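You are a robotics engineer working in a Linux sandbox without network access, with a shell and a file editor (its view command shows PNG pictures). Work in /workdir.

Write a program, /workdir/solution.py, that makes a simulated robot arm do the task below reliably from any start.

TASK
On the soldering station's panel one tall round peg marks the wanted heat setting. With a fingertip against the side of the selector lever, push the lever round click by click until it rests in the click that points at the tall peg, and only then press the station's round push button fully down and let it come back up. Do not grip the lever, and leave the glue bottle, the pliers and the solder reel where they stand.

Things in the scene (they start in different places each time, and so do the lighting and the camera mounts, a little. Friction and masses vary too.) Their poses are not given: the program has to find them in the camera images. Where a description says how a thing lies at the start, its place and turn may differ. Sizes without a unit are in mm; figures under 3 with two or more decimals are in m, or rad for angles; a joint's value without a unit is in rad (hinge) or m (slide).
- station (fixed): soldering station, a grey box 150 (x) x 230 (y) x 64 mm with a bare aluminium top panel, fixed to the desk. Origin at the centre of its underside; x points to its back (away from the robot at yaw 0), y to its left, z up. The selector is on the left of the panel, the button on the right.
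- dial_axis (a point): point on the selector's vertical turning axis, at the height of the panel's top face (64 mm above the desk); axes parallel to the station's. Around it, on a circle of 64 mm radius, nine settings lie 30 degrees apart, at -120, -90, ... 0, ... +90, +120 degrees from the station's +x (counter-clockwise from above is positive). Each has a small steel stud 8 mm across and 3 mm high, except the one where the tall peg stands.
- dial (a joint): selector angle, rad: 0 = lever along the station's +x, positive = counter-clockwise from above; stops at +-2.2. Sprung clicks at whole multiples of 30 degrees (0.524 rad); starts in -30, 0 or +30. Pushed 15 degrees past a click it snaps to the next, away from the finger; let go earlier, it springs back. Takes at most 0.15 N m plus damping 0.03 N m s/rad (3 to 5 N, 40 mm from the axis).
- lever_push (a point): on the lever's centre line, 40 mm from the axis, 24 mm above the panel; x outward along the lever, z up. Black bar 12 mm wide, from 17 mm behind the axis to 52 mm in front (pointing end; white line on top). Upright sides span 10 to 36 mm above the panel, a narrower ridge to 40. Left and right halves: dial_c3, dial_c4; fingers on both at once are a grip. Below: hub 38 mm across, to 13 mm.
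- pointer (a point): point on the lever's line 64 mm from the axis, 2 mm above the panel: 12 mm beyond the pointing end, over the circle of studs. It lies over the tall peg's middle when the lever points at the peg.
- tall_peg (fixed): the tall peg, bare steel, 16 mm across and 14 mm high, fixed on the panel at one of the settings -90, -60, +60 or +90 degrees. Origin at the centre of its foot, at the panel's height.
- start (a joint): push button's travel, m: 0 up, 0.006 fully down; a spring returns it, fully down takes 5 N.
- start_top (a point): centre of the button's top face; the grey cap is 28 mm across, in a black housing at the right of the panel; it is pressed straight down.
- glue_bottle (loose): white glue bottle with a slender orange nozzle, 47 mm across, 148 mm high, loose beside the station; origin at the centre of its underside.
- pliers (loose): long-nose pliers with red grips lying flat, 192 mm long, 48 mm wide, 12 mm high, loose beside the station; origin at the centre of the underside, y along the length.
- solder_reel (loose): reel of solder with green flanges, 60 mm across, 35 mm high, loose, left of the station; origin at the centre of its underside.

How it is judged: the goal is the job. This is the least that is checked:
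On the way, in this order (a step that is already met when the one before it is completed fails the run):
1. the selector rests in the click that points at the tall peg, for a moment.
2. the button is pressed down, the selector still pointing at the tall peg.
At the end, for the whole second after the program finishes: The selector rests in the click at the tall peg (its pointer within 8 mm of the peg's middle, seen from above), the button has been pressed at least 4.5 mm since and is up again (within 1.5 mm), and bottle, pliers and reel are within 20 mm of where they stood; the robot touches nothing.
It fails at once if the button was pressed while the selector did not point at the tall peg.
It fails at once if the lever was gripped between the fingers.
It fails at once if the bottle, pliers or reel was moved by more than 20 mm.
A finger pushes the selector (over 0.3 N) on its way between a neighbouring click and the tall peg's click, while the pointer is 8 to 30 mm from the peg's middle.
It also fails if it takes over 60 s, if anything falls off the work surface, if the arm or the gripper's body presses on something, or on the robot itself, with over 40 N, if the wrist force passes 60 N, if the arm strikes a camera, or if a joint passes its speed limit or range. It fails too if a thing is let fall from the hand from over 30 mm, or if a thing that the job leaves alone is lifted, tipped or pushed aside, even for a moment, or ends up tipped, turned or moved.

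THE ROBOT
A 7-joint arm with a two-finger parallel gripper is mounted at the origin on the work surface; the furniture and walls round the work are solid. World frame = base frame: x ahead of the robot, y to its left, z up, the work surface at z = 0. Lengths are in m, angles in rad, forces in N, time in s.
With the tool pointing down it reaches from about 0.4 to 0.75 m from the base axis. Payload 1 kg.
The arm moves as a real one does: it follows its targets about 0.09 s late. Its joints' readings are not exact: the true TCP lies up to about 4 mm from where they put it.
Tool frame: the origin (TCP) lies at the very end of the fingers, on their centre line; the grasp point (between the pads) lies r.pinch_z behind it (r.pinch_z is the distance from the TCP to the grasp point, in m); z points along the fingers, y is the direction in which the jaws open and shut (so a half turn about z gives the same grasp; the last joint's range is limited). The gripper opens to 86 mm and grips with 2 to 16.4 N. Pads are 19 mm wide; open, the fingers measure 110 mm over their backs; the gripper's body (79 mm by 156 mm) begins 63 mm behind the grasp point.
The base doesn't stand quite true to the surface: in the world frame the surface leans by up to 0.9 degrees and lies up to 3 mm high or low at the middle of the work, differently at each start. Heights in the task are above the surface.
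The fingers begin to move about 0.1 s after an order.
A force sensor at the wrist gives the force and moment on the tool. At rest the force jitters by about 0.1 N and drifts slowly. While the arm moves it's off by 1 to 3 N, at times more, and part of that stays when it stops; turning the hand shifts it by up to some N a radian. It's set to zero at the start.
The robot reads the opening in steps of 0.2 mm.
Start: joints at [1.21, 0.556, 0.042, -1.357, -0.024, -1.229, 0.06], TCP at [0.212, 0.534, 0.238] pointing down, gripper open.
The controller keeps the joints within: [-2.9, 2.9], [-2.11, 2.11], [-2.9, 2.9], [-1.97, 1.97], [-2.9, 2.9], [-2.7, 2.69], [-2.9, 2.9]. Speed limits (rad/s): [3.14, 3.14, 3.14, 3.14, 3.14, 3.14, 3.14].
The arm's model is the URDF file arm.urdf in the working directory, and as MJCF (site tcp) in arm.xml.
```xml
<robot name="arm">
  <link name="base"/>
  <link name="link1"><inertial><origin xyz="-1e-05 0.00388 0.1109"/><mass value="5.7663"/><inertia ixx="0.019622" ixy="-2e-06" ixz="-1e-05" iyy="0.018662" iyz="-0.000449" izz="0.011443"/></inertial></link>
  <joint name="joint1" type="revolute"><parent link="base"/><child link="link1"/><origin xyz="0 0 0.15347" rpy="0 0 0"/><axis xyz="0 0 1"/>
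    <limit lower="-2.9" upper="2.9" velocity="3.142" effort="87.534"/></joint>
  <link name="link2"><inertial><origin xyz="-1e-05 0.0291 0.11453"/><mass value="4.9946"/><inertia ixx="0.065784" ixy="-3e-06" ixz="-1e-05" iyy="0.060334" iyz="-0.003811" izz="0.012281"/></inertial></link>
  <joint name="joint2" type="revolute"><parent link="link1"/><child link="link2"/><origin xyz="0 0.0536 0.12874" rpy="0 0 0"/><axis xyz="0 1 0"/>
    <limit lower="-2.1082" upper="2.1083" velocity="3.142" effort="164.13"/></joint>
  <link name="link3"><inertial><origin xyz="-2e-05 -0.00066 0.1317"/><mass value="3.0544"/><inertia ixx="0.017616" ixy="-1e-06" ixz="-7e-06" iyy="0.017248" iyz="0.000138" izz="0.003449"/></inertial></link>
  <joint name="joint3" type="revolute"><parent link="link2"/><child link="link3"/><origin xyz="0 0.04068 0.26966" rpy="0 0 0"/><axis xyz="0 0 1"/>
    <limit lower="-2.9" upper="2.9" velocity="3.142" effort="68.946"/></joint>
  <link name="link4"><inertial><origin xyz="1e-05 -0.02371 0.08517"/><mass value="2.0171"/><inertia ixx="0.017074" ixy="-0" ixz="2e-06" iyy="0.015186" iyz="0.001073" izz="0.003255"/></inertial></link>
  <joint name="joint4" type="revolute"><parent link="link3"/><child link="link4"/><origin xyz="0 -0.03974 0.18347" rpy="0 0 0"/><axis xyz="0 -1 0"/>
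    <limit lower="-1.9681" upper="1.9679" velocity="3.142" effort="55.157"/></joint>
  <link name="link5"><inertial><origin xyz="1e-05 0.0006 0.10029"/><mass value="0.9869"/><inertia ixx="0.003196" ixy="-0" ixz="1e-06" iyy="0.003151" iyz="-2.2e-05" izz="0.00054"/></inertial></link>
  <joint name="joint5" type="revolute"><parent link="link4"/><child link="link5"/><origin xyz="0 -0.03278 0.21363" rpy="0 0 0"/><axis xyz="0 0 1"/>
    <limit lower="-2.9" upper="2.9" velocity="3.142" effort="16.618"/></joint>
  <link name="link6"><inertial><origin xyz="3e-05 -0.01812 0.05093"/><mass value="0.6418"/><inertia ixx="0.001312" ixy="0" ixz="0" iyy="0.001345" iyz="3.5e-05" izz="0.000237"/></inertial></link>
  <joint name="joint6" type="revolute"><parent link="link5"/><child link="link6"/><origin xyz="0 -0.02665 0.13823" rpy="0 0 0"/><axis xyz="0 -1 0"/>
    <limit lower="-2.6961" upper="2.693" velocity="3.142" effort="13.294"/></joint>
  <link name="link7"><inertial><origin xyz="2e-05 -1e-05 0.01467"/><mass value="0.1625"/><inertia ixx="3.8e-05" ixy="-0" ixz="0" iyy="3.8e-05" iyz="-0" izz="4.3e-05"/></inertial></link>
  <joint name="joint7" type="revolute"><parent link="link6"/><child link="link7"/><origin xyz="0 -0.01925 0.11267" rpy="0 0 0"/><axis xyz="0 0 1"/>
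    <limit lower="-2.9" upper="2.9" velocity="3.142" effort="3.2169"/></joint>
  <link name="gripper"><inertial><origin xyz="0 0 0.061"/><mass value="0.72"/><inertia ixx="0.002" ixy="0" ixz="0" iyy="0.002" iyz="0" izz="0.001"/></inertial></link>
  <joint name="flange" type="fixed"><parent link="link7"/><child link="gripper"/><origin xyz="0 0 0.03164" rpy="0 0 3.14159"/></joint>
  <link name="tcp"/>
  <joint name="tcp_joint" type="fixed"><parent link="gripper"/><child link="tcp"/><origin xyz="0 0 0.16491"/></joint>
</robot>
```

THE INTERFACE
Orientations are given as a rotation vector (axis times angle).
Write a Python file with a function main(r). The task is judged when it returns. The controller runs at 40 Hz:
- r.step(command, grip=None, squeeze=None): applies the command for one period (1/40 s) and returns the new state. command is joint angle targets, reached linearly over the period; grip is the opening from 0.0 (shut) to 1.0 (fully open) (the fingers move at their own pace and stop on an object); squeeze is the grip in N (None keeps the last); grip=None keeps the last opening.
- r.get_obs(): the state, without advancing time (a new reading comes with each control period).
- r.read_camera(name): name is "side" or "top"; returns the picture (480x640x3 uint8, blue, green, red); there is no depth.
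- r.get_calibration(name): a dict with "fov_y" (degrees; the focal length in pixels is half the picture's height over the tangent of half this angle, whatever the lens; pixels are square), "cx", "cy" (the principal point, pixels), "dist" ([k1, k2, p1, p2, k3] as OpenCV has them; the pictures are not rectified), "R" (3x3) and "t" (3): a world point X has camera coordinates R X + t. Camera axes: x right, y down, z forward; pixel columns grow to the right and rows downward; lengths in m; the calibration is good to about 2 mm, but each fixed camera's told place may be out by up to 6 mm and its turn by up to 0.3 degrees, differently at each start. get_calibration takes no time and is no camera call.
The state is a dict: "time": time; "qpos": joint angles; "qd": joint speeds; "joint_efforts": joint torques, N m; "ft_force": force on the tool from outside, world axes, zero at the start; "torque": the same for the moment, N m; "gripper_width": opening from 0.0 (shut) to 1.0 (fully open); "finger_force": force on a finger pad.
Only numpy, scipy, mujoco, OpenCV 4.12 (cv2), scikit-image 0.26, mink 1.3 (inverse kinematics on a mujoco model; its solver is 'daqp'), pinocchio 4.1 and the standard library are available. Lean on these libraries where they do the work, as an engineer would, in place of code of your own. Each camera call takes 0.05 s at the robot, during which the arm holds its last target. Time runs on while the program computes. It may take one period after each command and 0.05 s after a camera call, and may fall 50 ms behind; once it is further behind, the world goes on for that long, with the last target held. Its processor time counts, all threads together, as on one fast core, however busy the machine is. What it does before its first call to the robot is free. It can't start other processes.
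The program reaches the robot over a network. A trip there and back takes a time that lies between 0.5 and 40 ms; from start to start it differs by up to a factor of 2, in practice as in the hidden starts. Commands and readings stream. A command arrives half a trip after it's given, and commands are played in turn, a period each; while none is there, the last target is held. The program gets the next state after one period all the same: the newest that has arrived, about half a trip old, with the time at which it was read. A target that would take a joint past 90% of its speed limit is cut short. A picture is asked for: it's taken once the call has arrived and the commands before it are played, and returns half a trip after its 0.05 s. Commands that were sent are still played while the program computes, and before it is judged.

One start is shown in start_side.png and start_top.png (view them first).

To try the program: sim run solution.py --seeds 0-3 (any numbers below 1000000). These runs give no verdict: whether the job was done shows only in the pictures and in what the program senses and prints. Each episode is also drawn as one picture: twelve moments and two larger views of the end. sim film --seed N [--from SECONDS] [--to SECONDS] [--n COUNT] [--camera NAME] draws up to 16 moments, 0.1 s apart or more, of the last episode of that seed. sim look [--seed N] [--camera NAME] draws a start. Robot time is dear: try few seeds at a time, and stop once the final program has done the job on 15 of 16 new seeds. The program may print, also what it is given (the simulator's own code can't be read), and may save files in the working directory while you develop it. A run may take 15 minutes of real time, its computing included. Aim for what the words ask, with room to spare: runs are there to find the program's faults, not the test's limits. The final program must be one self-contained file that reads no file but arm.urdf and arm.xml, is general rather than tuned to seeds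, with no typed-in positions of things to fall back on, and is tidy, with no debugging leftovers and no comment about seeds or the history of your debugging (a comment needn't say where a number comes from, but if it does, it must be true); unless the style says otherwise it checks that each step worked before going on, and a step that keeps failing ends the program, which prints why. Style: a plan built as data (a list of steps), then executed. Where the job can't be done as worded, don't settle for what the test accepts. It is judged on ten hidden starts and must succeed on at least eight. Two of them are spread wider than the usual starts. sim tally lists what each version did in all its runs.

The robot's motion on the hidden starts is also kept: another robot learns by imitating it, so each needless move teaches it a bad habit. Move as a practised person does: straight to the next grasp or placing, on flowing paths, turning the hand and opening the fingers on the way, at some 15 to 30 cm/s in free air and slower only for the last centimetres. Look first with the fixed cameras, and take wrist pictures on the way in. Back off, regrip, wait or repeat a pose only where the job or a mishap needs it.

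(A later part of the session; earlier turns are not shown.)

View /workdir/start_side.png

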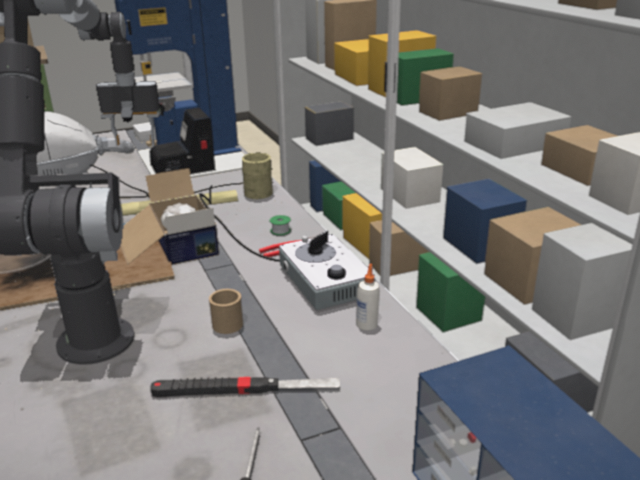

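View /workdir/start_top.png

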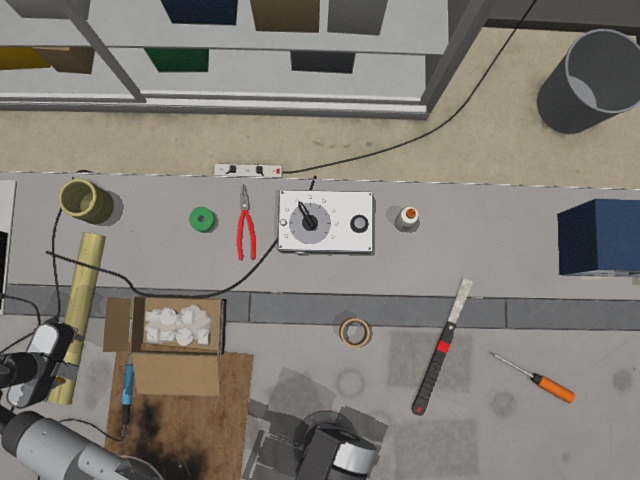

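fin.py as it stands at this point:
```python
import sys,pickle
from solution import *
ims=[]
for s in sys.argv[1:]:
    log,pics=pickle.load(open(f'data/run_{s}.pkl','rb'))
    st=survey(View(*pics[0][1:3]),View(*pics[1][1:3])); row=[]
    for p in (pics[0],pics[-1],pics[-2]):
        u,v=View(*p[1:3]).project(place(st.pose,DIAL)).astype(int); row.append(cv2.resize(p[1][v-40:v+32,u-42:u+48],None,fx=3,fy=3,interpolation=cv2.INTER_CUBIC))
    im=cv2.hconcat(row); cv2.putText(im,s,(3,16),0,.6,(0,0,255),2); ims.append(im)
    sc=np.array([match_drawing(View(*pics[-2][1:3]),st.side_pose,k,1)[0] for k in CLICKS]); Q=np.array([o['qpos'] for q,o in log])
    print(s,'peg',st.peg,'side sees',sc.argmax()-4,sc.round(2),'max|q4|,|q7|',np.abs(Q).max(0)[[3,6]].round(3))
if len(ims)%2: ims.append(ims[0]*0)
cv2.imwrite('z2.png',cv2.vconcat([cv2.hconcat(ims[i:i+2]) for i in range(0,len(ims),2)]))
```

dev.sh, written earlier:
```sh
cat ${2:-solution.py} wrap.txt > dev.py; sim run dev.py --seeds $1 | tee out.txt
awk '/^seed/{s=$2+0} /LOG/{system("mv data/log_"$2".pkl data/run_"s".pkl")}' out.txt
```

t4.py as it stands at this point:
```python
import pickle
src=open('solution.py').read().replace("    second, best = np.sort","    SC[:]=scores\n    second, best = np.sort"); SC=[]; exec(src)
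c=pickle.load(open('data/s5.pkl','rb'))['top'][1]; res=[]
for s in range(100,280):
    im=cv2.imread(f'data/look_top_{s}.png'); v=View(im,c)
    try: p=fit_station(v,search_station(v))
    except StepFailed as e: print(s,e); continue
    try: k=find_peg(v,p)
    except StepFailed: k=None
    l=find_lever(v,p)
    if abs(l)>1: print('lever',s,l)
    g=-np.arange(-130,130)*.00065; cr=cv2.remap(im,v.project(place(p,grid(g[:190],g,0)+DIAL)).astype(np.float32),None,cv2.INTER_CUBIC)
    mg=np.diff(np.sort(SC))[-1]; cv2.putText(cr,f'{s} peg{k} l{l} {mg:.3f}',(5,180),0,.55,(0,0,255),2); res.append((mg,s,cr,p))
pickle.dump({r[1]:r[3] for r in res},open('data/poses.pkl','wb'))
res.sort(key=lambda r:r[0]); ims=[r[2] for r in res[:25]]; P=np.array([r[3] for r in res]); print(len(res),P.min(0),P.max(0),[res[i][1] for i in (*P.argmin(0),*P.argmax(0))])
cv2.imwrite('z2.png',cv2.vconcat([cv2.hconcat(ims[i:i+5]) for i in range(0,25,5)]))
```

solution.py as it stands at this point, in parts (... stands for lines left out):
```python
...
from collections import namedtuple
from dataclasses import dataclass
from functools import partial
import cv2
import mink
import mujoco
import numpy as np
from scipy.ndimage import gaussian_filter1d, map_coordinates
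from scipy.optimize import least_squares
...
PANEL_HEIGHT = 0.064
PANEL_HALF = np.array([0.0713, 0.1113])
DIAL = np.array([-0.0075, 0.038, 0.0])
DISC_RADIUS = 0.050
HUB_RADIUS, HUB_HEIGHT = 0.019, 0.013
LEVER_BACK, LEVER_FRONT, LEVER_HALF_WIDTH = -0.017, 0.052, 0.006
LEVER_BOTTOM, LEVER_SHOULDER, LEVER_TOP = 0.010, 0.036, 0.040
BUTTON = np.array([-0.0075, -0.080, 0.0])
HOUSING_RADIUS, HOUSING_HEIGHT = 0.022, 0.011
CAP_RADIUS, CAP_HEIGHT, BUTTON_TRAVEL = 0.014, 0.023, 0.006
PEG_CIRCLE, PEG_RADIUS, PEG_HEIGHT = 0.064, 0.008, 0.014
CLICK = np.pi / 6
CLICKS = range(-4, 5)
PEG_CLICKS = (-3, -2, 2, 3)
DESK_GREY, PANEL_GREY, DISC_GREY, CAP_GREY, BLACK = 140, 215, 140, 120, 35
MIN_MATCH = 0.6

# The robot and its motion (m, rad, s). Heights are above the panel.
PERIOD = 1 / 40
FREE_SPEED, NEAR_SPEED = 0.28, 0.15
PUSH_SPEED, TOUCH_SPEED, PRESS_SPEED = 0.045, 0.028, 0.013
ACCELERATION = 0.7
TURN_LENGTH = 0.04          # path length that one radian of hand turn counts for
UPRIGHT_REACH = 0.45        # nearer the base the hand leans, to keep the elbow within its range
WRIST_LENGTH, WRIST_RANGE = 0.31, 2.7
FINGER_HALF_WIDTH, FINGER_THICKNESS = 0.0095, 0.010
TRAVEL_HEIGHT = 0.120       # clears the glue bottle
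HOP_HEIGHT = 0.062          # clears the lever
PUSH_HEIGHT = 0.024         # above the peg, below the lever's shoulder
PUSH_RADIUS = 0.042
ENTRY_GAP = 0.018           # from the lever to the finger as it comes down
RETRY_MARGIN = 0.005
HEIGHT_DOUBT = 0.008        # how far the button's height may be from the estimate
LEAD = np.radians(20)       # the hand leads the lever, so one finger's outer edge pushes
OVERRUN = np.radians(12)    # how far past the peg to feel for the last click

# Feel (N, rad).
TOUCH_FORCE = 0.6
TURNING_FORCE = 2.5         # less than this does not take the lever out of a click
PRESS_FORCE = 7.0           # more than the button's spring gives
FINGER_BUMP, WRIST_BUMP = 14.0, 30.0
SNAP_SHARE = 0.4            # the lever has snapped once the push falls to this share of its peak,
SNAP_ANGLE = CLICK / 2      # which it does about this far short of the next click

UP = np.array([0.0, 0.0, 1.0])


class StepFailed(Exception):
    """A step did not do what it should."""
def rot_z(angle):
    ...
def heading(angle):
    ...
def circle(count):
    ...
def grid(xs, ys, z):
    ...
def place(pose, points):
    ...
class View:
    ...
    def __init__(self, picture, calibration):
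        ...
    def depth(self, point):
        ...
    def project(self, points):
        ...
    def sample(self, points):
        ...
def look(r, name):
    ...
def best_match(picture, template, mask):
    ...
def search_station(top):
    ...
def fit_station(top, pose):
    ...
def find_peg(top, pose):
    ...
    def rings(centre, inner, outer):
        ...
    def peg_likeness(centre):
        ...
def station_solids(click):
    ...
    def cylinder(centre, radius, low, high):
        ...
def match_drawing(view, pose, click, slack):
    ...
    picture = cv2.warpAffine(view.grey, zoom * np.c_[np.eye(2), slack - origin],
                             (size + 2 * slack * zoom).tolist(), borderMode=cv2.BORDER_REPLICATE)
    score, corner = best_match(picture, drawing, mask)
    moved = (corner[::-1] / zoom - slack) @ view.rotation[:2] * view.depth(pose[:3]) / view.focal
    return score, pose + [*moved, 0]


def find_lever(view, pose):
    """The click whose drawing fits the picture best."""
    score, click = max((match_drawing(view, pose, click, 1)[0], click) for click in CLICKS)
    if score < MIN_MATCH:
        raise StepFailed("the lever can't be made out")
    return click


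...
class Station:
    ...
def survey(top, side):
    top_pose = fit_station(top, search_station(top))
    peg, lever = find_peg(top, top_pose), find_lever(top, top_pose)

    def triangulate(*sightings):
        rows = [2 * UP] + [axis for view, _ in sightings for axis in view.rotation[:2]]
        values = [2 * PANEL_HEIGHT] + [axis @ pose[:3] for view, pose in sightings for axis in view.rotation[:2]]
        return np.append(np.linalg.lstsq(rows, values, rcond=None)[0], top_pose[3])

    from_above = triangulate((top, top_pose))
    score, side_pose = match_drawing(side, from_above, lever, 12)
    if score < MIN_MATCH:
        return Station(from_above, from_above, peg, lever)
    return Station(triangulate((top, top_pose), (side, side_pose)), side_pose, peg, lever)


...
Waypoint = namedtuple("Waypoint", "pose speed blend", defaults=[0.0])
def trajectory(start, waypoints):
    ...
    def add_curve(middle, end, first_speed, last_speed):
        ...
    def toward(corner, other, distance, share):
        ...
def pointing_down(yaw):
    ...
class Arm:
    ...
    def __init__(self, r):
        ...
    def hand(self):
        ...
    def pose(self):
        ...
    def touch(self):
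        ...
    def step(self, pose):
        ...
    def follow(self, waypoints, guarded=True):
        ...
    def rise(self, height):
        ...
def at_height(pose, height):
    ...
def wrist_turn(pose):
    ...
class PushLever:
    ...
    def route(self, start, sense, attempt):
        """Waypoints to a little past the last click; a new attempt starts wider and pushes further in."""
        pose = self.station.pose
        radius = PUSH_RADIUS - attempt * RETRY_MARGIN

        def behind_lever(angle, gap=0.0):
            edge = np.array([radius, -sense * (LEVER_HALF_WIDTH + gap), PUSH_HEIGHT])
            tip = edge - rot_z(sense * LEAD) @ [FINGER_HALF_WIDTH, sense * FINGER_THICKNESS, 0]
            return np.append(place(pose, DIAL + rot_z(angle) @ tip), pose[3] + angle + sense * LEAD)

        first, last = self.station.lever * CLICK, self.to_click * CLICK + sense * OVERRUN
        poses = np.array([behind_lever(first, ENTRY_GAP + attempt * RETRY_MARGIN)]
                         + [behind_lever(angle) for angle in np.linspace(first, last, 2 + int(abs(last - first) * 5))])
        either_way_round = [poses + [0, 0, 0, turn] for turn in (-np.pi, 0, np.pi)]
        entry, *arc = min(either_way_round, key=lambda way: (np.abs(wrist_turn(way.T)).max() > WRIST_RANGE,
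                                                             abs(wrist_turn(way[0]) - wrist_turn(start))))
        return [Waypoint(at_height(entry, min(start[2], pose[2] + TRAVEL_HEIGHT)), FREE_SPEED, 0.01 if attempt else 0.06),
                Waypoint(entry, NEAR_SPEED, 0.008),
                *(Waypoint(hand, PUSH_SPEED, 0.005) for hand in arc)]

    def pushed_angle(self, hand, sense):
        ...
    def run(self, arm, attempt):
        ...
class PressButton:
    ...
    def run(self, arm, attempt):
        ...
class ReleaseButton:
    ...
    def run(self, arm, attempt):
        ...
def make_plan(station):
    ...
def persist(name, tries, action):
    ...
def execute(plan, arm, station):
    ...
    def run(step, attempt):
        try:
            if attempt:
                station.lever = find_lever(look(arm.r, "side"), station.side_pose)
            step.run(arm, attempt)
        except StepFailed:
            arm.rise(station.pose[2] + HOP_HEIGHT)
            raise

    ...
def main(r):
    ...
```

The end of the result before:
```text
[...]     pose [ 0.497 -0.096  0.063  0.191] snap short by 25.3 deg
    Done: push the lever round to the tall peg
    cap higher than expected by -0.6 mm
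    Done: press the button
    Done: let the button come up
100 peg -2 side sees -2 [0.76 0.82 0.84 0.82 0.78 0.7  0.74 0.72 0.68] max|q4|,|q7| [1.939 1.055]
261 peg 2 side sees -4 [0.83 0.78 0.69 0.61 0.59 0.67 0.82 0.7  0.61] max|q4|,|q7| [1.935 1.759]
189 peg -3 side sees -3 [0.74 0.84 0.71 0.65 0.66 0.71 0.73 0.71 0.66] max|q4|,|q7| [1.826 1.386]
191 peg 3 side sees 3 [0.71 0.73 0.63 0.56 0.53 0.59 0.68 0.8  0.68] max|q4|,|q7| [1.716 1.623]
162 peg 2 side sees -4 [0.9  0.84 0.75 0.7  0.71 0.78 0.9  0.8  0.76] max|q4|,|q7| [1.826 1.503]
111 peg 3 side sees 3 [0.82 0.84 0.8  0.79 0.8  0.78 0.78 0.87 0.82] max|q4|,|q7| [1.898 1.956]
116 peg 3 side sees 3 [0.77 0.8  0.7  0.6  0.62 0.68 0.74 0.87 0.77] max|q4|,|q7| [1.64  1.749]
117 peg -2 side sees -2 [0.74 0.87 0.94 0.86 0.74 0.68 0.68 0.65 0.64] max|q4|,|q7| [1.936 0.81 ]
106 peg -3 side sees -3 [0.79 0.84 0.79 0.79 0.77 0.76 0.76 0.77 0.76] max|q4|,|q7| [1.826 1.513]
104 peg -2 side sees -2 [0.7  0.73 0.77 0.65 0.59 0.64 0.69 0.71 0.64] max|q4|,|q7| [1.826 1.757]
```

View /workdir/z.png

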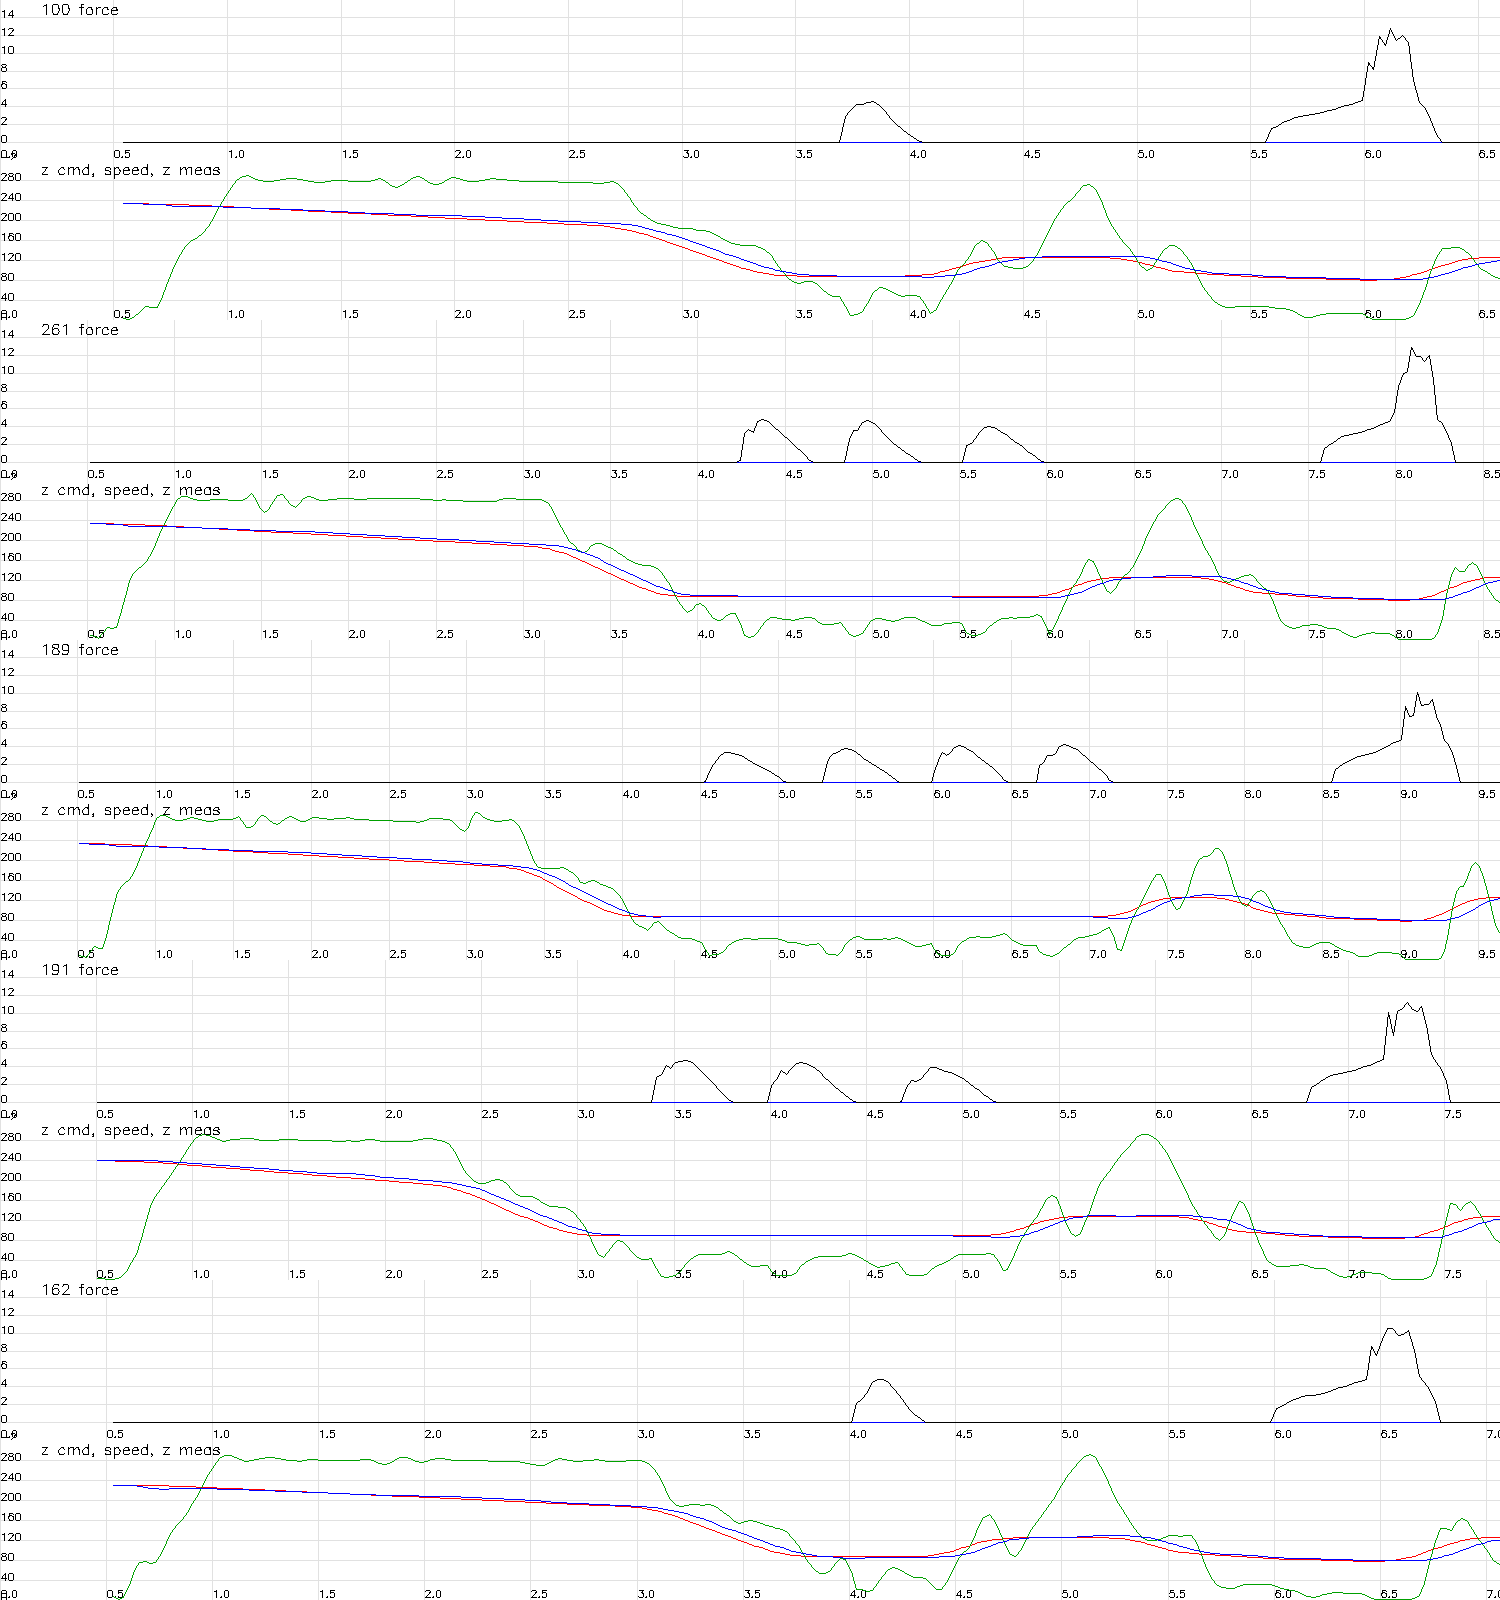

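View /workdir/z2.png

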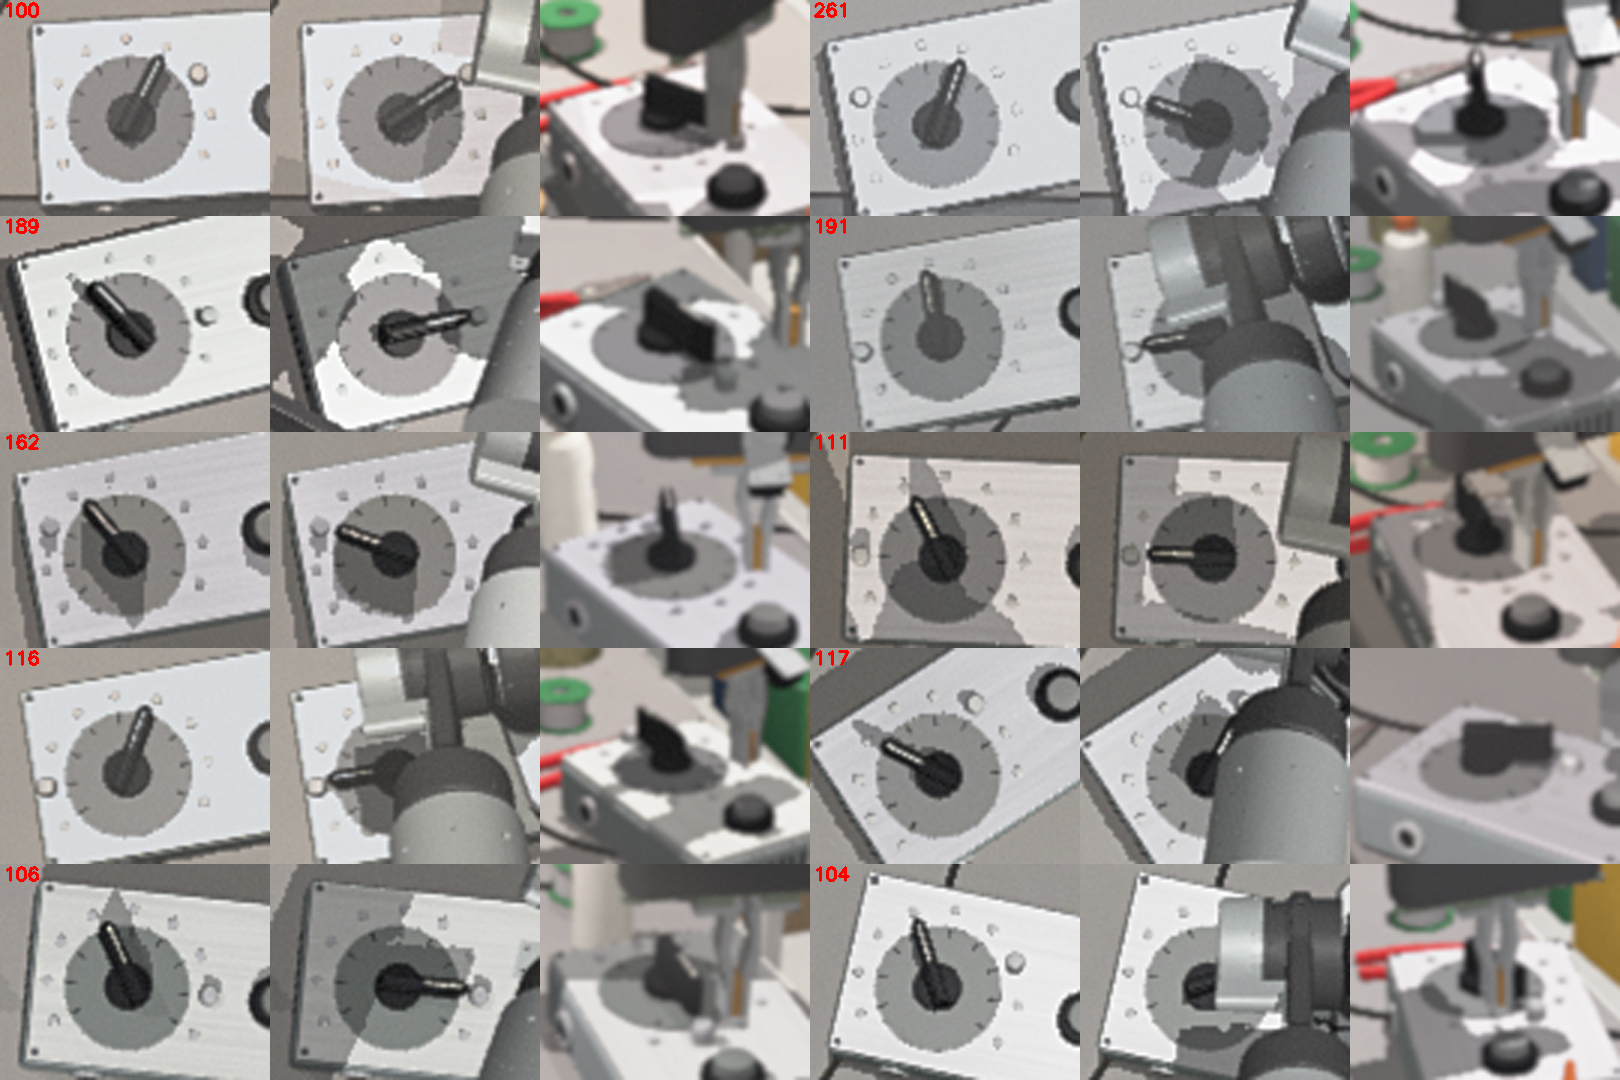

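```bash
cd /workdir; python - <<'E'
s=open('solution.py').read()
def rep(a,b):
    global s
    assert a in s,a
    s=s.replace(a,b)
rep('''def find_lever(view, pose):
    """The click whose drawing fits the picture best."""''','''def find_lever(view, pose, clicks):
    """The one of the clicks whose drawing fits the picture best."""''')
rep("click) for click in CLICKS)","click) for click in clicks)")
rep("find_lever(top, top_pose)","find_lever(top, top_pose, START_CLICKS)")
rep("CLICKS = range(-4, 5)","START_CLICKS = (-1, 0, 1)")
rep('''                station.lever = find_lever(look(arm.r, "side"), station.side_pose)''','''                low, high = sorted((station.lever, station.peg))
                station.lever = find_lever(look(arm.r, "side"), station.side_pose, range(low - 1, high + 2))''')
rep("SNAP_ANGLE = CLICK / 2      #","SNAP_ANGLE = 0.6 * CLICK    #")
rep("TURNING_FORCE = 2.5","TURNING_FORCE = 2.0")
rep("PUSH_RADIUS = 0.042","PUSH_RADIUS = 0.040")
rep('''        return [Waypoint(at_height(entry, min(start[2], pose[2] + TRAVEL_HEIGHT)), FREE_SPEED, 0.01 if attempt else 0.06),''','''        height = min(start[2] - pose[2], TRAVEL_HEIGHT)
        return [Waypoint(at_height(entry, pose[2] + height), FREE_SPEED, 0.75 * (height - LEVER_TOP)),''')
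open('solution.py','w').write(s)
open('fa.py','w').write(s+'''
_r=PushLever.run
def _r2(s,arm,k):
    if k==0: s.station.lever+=1 if s.to_click>0 else -1; _o=s.route; 
    if k==0:
        def rt(st,se,a):
            s.station.lever-=se; w=_o(st,se,a); s.station.lever+=se; del s.route; return w
        s.route=rt
    print("attempt",k,"lever",s.station.lever); _r(s,arm,k)
PushLever.run=_r2
''')
open('fb.py','w').write(s+'''
_s=survey
def survey(a,b):
    st=_s(a,b); st.pose[:2]+=[.008,.008]; return st
''')
E
bash dev.sh 116 fa.py; bash dev.sh 117 fb.py; python fin.py 116 117 2>&1 | tail -1; sed -i 's/in CLICKS/in range(-4,5)/' fin.py; python fin.py 116 117; sed -i 's/find_lever(v,p)/find_lever(v,p,range(-4,5))/; s/z2.png/z3.png/; s/mg=np.diff(np.sort(SC))\[-1\]/mg=np.sort(SC)[-1]\/np.sort(SC)[-2]/' t4.py; echo "print('min peg ratio',res[0][:2])" >> t4.py; python t4.py; sed -n '20,70p;290,500p' solution.py
```

View /workdir/z2.png

```text
seed 116: ran (11.17 s, 0.38 s of it while the program computed)
  peaks (forces smoothed over 0.04 s; joint_speed as a share of its limit): {'wrist_N': 10.32, 'joint_speed': 0.37}
  printed:
    Lever at -30 degrees, tall peg at 90 degrees
    attempt 0 lever 0
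    pose [0.543 0.142 0.065 0.196] snap short by 52.8 deg
    Try 1 of 3: could not push the lever round to the tall peg: the last click was not felt at the peg
    attempt 1 lever 2
    pose [0.543 0.142 0.065 0.196] snap short by 18.6 deg
    Done: push the lever round to the tall peg
    cap higher than expected by 2.6 mm
    Done: press the button
    Done: let the button come up
    LOG 123641989
seed 116 drawn, picture: /workdir/pics/film_19_116.png
1 run
seed 117: ran (10.21 s, 0.34 s of it while the program computed)
  peaks (forces smoothed over 0.04 s; joint_speed as a share of its limit): {'wrist_N': 10.3, 'joint_speed': 0.26}
  printed:
    Lever at 30 degrees, tall peg at -60 degrees
    Try 1 of 3: could not push the lever round to the tall peg: fewer clicks were felt than lie between the lever and the peg
    Done: push the lever round to the tall peg
    cap higher than expected by -0.3 mm
    Done: press the button
    Done: let the button come up
    LOG 126748234
seed 117 drawn, picture: /workdir/pics/film_20_117.png
1 run
NameError: name 'CLICKS' is not defined. Did you mean: 'CLICK'?
116 peg 3 side sees 3 [0.77 0.8  0.7  0.6  0.62 0.68 0.74 0.87 0.77] max|q4|,|q7| [1.643 1.744]
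117 peg -2 side sees -2 [0.74 0.87 0.94 0.86 0.74 0.68 0.68 0.65 0.64] max|q4|,|q7| [1.929 1.043]
180 [ 0.423293   -0.2690478   0.04748811 -0.47005074] [0.56664857 0.19727639 0.10113325 0.55249735] [261, 189, 206, 155, 266, 191, 256, 117]
min peg ratio (np.float32(3.4825528), 133)
PANEL_HEIGHT = 0.064
PANEL_HALF = np.array([0.0713, 0.1113])
DIAL = np.array([-0.0075, 0.038, 0.0])
DISC_RADIUS = 0.050
HUB_RADIUS, HUB_HEIGHT = 0.019, 0.013
LEVER_BACK, LEVER_FRONT, LEVER_HALF_WIDTH = -0.017, 0.052, 0.006
LEVER_BOTTOM, LEVER_SHOULDER, LEVER_TOP = 0.010, 0.036, 0.040
BUTTON = np.array([-0.0075, -0.080, 0.0])
HOUSING_RADIUS, HOUSING_HEIGHT = 0.022, 0.011
CAP_RADIUS, CAP_HEIGHT, BUTTON_TRAVEL = 0.014, 0.023, 0.006
PEG_CIRCLE, PEG_RADIUS, PEG_HEIGHT = 0.064, 0.008, 0.014
CLICK = np.pi / 6
START_CLICKS = (-1, 0, 1)
PEG_CLICKS = (-3, -2, 2, 3)
DESK_GREY, PANEL_GREY, DISC_GREY, CAP_GREY, BLACK = 140, 215, 140, 120, 35
MIN_MATCH = 0.6

# The robot and its motion (m, rad, s). Heights are above the panel.
PERIOD = 1 / 40
FREE_SPEED, NEAR_SPEED = 0.28, 0.15
PUSH_SPEED, TOUCH_SPEED, PRESS_SPEED = 0.045, 0.028, 0.013
ACCELERATION = 0.7
TURN_LENGTH = 0.04          # path length that one radian of hand turn counts for
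UPRIGHT_REACH = 0.45        # nearer the base the hand leans, to keep the elbow within its range
WRIST_LENGTH, WRIST_RANGE = 0.31, 2.7
FINGER_HALF_WIDTH, FINGER_THICKNESS = 0.0095, 0.010
TRAVEL_HEIGHT = 0.120       # clears the glue bottle
HOP_HEIGHT = 0.062          # clears the lever
PUSH_HEIGHT = 0.024         # above the peg, below the lever's shoulder
PUSH_RADIUS = 0.040
ENTRY_GAP = 0.018           # from the lever to the finger as it comes down
RETRY_MARGIN = 0.005
HEIGHT_DOUBT = 0.008        # how far the button's height may be from the estimate
LEAD = np.radians(20)       # the hand leads the lever, so one finger's outer edge pushes
OVERRUN = np.radians(12)    # how far past the peg to feel for the last click

# Feel (N, rad).
TOUCH_FORCE = 0.6
TURNING_FORCE = 2.0         # less than this does not take the lever out of a click
PRESS_FORCE = 7.0           # more than the button's spring gives
FINGER_BUMP, WRIST_BUMP = 14.0, 30.0
SNAP_SHARE = 0.4            # the lever has snapped once the push falls to this share of its peak,
SNAP_ANGLE = 0.6 * CLICK    # which it does about this far short of the next click

UP = np.array([0.0, 0.0, 1.0])


class StepFailed(Exception):
    """A step did not do what it should."""



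    def toward(corner, other, distance, share):
        return corner + (other - corner) * min(share, distance / (np.linalg.norm(other - corner) + 1e-9))

    for here, ahead, corner, next_corner in zip(waypoints, waypoints[1:], corners[1:], corners[2:]):
        enter = toward(corner, points[-1], here.blend, 1.0)
        add_curve((points[-1] + enter) / 2, enter, here.speed, here.speed)
        leave = toward(corner, next_corner, here.blend, here.blend / (here.blend + ahead.blend + 1e-9))
        add_curve(corner, leave, here.speed, ahead.speed)
    add_curve((points[-1] + corners[-1]) / 2, corners[-1], waypoints[-1].speed, waypoints[-1].speed)
    if len(points) < 3:
        return corners[-1:] / scale

    points, speeds = np.array(points), np.array(limits)
    lengths = np.linalg.norm(np.diff(points, axis=0), axis=1)
    tangents = np.diff(points, axis=0) / lengths[:, None]
    curvature = np.linalg.norm(np.diff(tangents, axis=0), axis=1) / lengths[1:]
    speeds[1:-1] = np.minimum(speeds[1:-1], np.sqrt(ACCELERATION / (curvature + 1e-9)))
    speeds[-1] = 0
    for i in range(len(lengths)):
        speeds[i + 1] = min(speeds[i + 1], np.sqrt(speeds[i] ** 2 + 2 * ACCELERATION * lengths[i]))
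    for i in reversed(range(len(lengths))):
        speeds[i] = min(speeds[i], np.sqrt(speeds[i + 1] ** 2 + 2 * ACCELERATION * lengths[i]))
    times = np.r_[0, np.cumsum(2 * lengths / (speeds[:-1] + speeds[1:]))]
    ticks = np.arange(0, times[-1] + 2 * PERIOD, PERIOD)
    poses = np.stack([np.interp(ticks, times, column) for column in points.T], 1) / scale
    return gaussian_filter1d(poses, 1.0, axis=0, mode="nearest")


def pointing_down(yaw):
    return mink.SO3.from_matrix(rot_z(yaw) @ np.diag([1.0, -1.0, -1.0]))


class Arm:
    """Moves the shut hand, pointing down, through poses (x, y, z, yaw)."""

    def __init__(self, r):
        self.r = r
        model = mujoco.MjModel.from_xml_path("arm.xml")
        self.commanded, self.measured = mink.Configuration(model), mink.Configuration(model)
        self.hand_task = mink.FrameTask("tcp", "site", position_cost=1.0, orientation_cost=0.3)
        self.elbow_task = mink.PostureTask(model, cost=0.02 * np.eye(model.nv)[2])
        self.limits = [mink.ConfigurationLimit(model, min_distance_from_limits=0.03)]
        self.state = r.get_obs()
        self.commanded.update(self.state["qpos"])
        self.elbow_task.set_target(self.state["qpos"])
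        self.target = self.pose()
        self.tilt = (self.hand().rotation() @ pointing_down(self.target[3]).inverse()).log()

    def hand(self):
        self.measured.update(self.state["qpos"])
        return self.measured.get_transform_frame_to_world("tcp", "site")

    def pose(self):
        hand = self.hand().as_matrix()
        return np.append(hand[:3, 3], np.arctan2(hand[1, 0], hand[0, 0]))

    def touch(self):
        """Force on the shut fingertips; the reading is the share of one of the two pads."""
        return 2 * self.state["finger_force"]

    def step(self, pose):
        reach = np.hypot(*pose[:2])
        lean = np.cross(UP, pose[:3]) / reach * max(0.0, UPRIGHT_REACH - reach) / WRIST_LENGTH
        self.tilt *= 0.9    # the hand's tilt at the start fades on the way
        down = mink.SO3.exp(lean + self.tilt) @ pointing_down(pose[3])
        self.hand_task.set_target(mink.SE3.from_rotation_and_translation(down, pose[:3]))
        for _ in range(3):
            velocity = mink.solve_ik(self.commanded, [self.hand_task, self.elbow_task], PERIOD, "daqp",
                                     damping=1e-5, limits=self.limits)
            self.commanded.integrate_inplace(velocity, PERIOD)
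        self.target = np.array(pose)
        self.state = self.r.step(self.commanded.q, grip=0.0)

    def follow(self, waypoints, guarded=True):
        """Move along the waypoints, yielding the measured pose after each period."""
        for pose in trajectory(self.target, waypoints):
            self.step(pose)
            if guarded and (self.touch() > FINGER_BUMP or np.linalg.norm(self.state["ft_force"]) > WRIST_BUMP):
                raise StepFailed("the hand ran into something")
            yield self.pose()

    def rise(self, height):
        """Move straight up; return the greatest height at which the fingers still touched something."""
        above = Waypoint(at_height(self.target, max(height, self.target[2])), NEAR_SPEED)
        return max((pose[2] for pose in self.follow([above], guarded=False) if self.touch() > TOUCH_FORCE),
                   default=-np.inf)


def at_height(pose, height):
    return np.array([pose[0], pose[1], height, pose[3]])


def wrist_turn(pose):
    """The hand's turn against the plane of the arm."""
    return pose[3] - np.arctan2(pose[1], pose[0])


# ---------------------------------------------------------------- the steps

@dataclass
class PushLever:
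    """Come down behind the lever and push it round, counting the clicks by feel."""
    station: Station
    to_click: int
    name = "push the lever round to the tall peg"
    tries = 3

    def route(self, start, sense, attempt):
        """Waypoints to a little past the last click; a new attempt starts wider and pushes further in."""
        pose = self.station.pose
        radius = PUSH_RADIUS - attempt * RETRY_MARGIN

        def behind_lever(angle, gap=0.0):
            edge = np.array([radius, -sense * (LEVER_HALF_WIDTH + gap), PUSH_HEIGHT])
            tip = edge - rot_z(sense * LEAD) @ [FINGER_HALF_WIDTH, sense * FINGER_THICKNESS, 0]
            return np.append(place(pose, DIAL + rot_z(angle) @ tip), pose[3] + angle + sense * LEAD)

        first, last = self.station.lever * CLICK, self.to_click * CLICK + sense * OVERRUN
        poses = np.array([behind_lever(first, ENTRY_GAP + attempt * RETRY_MARGIN)]
                         + [behind_lever(angle) for angle in np.linspace(first, last, 2 + int(abs(last - first) * 5))])
        either_way_round = [poses + [0, 0, 0, turn] for turn in (-np.pi, 0, np.pi)]
        entry, *arc = min(either_way_round, key=lambda way: (np.abs(wrist_turn(way.T)).max() > WRIST_RANGE,
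                                                             abs(wrist_turn(way[0]) - wrist_turn(start))))
        height = min(start[2] - pose[2], TRAVEL_HEIGHT)
        return [Waypoint(at_height(entry, pose[2] + height), FREE_SPEED, 0.75 * (height - LEVER_TOP)),
                Waypoint(entry, NEAR_SPEED, 0.008),
                *(Waypoint(hand, PUSH_SPEED, 0.005) for hand in arc)]

    def pushed_angle(self, hand, sense):
        """The lever angle at which the finger would touch it with the hand where it is."""
        x, y, _ = (hand[:3] - self.station.pose[:3]) @ rot_z(self.station.pose[3]) - DIAL
        behind = LEVER_HALF_WIDTH + (rot_z(LEAD) @ [FINGER_HALF_WIDTH, FINGER_THICKNESS, 0])[1]
        return np.arctan2(y, x) + sense * np.arcsin(behind / np.hypot(x, y))

    def run(self, arm, attempt):
        station = self.station
        if station.lever == self.to_click:
            return
        sense = 1 if self.to_click > station.lever else -1
        peak = 0.0
        for hand in arm.follow(self.route(arm.target, sense, attempt)):
            if hand[2] > station.pose[2] + (PUSH_HEIGHT + LEVER_SHOULDER) / 2:
                continue
            peak = max(peak, arm.touch())
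            if peak > TURNING_FORCE and arm.touch() < SNAP_SHARE * peak:
                station.lever, peak = station.lever + sense, 0.0
                if station.lever == self.to_click:
                    break
        else:
            raise StepFailed("fewer clicks were felt than lie between the lever and the peg")
        if abs(self.pushed_angle(hand, sense) + sense * SNAP_ANGLE - self.to_click * CLICK) > CLICK / 2:
            raise StepFailed("the last click was not felt at the peg")


@dataclass
class PressButton:
    """Hop over the lever to the button and press until its end stop is felt."""
    station: Station
    cap: np.ndarray
    name = "press the button"
    tries = 2

    def run(self, arm, attempt):
        if self.station.lever != self.station.peg:
            raise StepFailed("the lever does not point at the tall peg")
        cap, hop = np.append(self.cap, arm.target[3]), self.station.pose[2] + HOP_HEIGHT
        deepest = at_height(cap, cap[2] - BUTTON_TRAVEL - 2 * HEIGHT_DOUBT)
        route = [Waypoint(at_height(arm.target, hop), NEAR_SPEED, 0.018),
                 Waypoint(at_height(cap, hop), FREE_SPEED, 0.025),
                 Waypoint(at_height(cap, cap[2] + HEIGHT_DOUBT), NEAR_SPEED),
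                 Waypoint(deepest, TOUCH_SPEED)]
        last_free = hop
        for hand in arm.follow(route):
            if arm.touch() > TOUCH_FORCE and np.linalg.norm(hand[:2] - cap[:2]) < CAP_RADIUS:
                break
            if arm.touch() > TURNING_FORCE:
                raise StepFailed("the fingers caught the lever on the way")
            last_free = hand[2]
        for hand in arm.follow([Waypoint(deepest, PRESS_SPEED)], guarded=False):
            if arm.touch() > PRESS_FORCE:
                break
        else:
            raise StepFailed("the button's end stop was not felt")
        if last_free - hand[2] < 0.8 * BUTTON_TRAVEL:
            raise StepFailed("the fingers were stopped before the button was fully down")


@dataclass
class ReleaseButton:
    """Lift off the button, feeling its spring follow the fingers."""
    to_height: float
    name = "let the button come up"
    tries = 1

    def run(self, arm, attempt):
        bottom = arm.pose()[2]
        if arm.rise(self.to_height) - bottom < BUTTON_TRAVEL / 4:
            raise StepFailed("the button did not follow the fingers up")
        if arm.touch() > TOUCH_FORCE:
            raise StepFailed("the fingers still touch something")


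def make_plan(station):
    return [PushLever(station, to_click=station.peg),
            PressButton(station, cap=place(station.pose, BUTTON + CAP_HEIGHT * UP)),
            ReleaseButton(to_height=station.pose[2] + HOP_HEIGHT)]


def persist(name, tries, action):
    """Return action(attempt) from the first attempt that works."""
```

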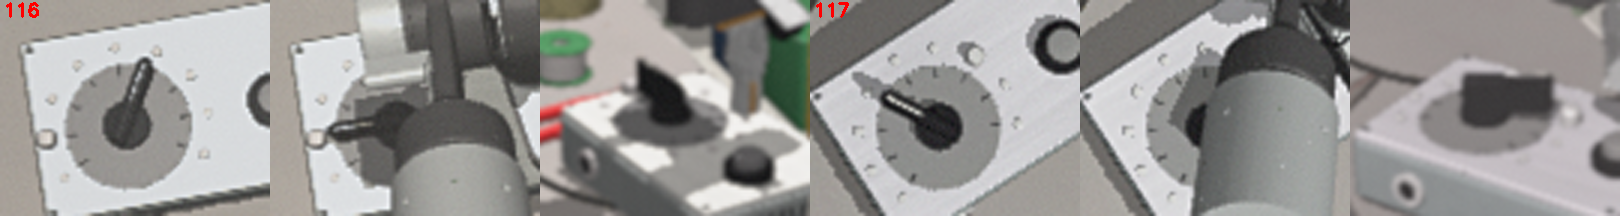

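```bash
cd /workdir; python - <<'E'
s=open('solution.py').read()
s=s.replace("TURNING_FORCE = 2.0         # less than this does not take the lever out of a click","CLICK_FORCE = 2.0           # a push that peaks lower is no click\nCATCH_FORCE = 3.0           # brushing the lever this hard may turn it")
s=s.replace("peak > TURNING_FORCE","peak > CLICK_FORCE").replace("arm.touch() > TURNING_FORCE","arm.touch() > CATCH_FORCE")
assert "TURNING" not in s
open('solution.py','w').write(s)
E
sim run solution.py --seeds 5000-5007
```

```text
seed 5000: ran (9.22 s, 0.32 s of it while the program computed)
  peaks (forces smoothed over 0.04 s; joint_speed as a share of its limit): {'wrist_N': 11.26, 'joint_speed': 0.25}
  printed:
    Lever at 30 degrees, tall peg at 90 degrees
    Done: push the lever round to the tall peg
    Done: press the button
    Done: let the button come up
seed 5001: ran (9.91 s, 0.33 s of it while the program computed)
  peaks (forces smoothed over 0.04 s; joint_speed as a share of its limit): {'wrist_N': 11.47, 'joint_speed': 0.26}
  printed:
    Lever at 30 degrees, tall peg at -90 degrees
    Done: push the lever round to the tall peg
    Done: press the button
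    Done: let the button come up
seed 5002: ran (8.08 s, 0.36 s of it while the program computed)
  peaks (forces smoothed over 0.04 s; joint_speed as a share of its limit): {'wrist_N': 12.74, 'joint_speed': 0.24}
  printed:
    Lever at 30 degrees, tall peg at 60 degrees
    Done: push the lever round to the tall peg
    Done: press the button
    Done: let the button come up
seed 5003: ran (9.99 s, 0.34 s of it while the program computed)
  peaks (forces smoothed over 0.04 s; joint_speed as a share of its limit): {'wrist_N': 10.61, 'joint_speed': 0.27}
  printed:
    Lever at 0 degrees, tall peg at 90 degrees
    Done: push the lever round to the tall peg
    Done: press the button
    Done: let the button come up
seed 5004: ran (8.6 s, 0.31 s of it while the program computed)
  peaks (forces smoothed over 0.04 s; joint_speed as a share of its limit): {'wrist_N': 10.39, 'joint_speed': 0.26}
  printed:
    Lever at 30 degrees, tall peg at 90 degrees
    Done: push the lever round to the tall peg
    Done: press the button
    Done: let the button come up
seed 5005: ran (9.26 s, 0.34 s of it while the program computed)
  peaks (forces smoothed over 0.04 s; joint_speed as a share of its limit): {'wrist_N': 13.04, 'joint_speed': 0.27}
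  printed:
    Lever at 0 degrees, tall peg at -90 degrees
    Done: push the lever round to the tall peg
    Done: press the button
    Done: let the button come up
seed 5006: ran (9.39 s, 0.35 s of it while the program computed)
  peaks (forces smoothed over 0.04 s; joint_speed as a share of its limit): {'wrist_N': 10.29, 'joint_speed': 0.26}
  printed:
    Lever at 30 degrees, tall peg at -60 degrees
    Done: push the lever round to the tall peg
    Done: press the button
    Done: let the button come up
seed 5007: ran (9.87 s, 0.29 s of it while the program computed)
  peaks (forces smoothed over 0.04 s; joint_speed as a share of its limit): {'wrist_N': 11.26, 'joint_speed': 0.27}
  printed:
    Lever at 30 degrees, tall peg at -90 degrees
    Done: push the lever round to the tall peg
    Done: press the button
    Done: let the button come up
seed 5000 drawn, picture: /workdir/pics/film_28_5000.png
seed 5001 drawn, picture: /workdir/pics/film_28_5001.png
seed 5002 drawn, picture: /workdir/pics/film_28_5002.png
seed 5003 drawn, picture: /workdir/pics/film_28_5003.png
seed 5004 drawn, picture: /workdir/pics/film_28_5004.png
seed 5005 drawn, picture: /workdir/pics/film_28_5005.png
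seed 5006 drawn, picture: /workdir/pics/film_28_5006.png
seed 5007 drawn, picture: /workdir/pics/film_28_5007.png
8 run
```

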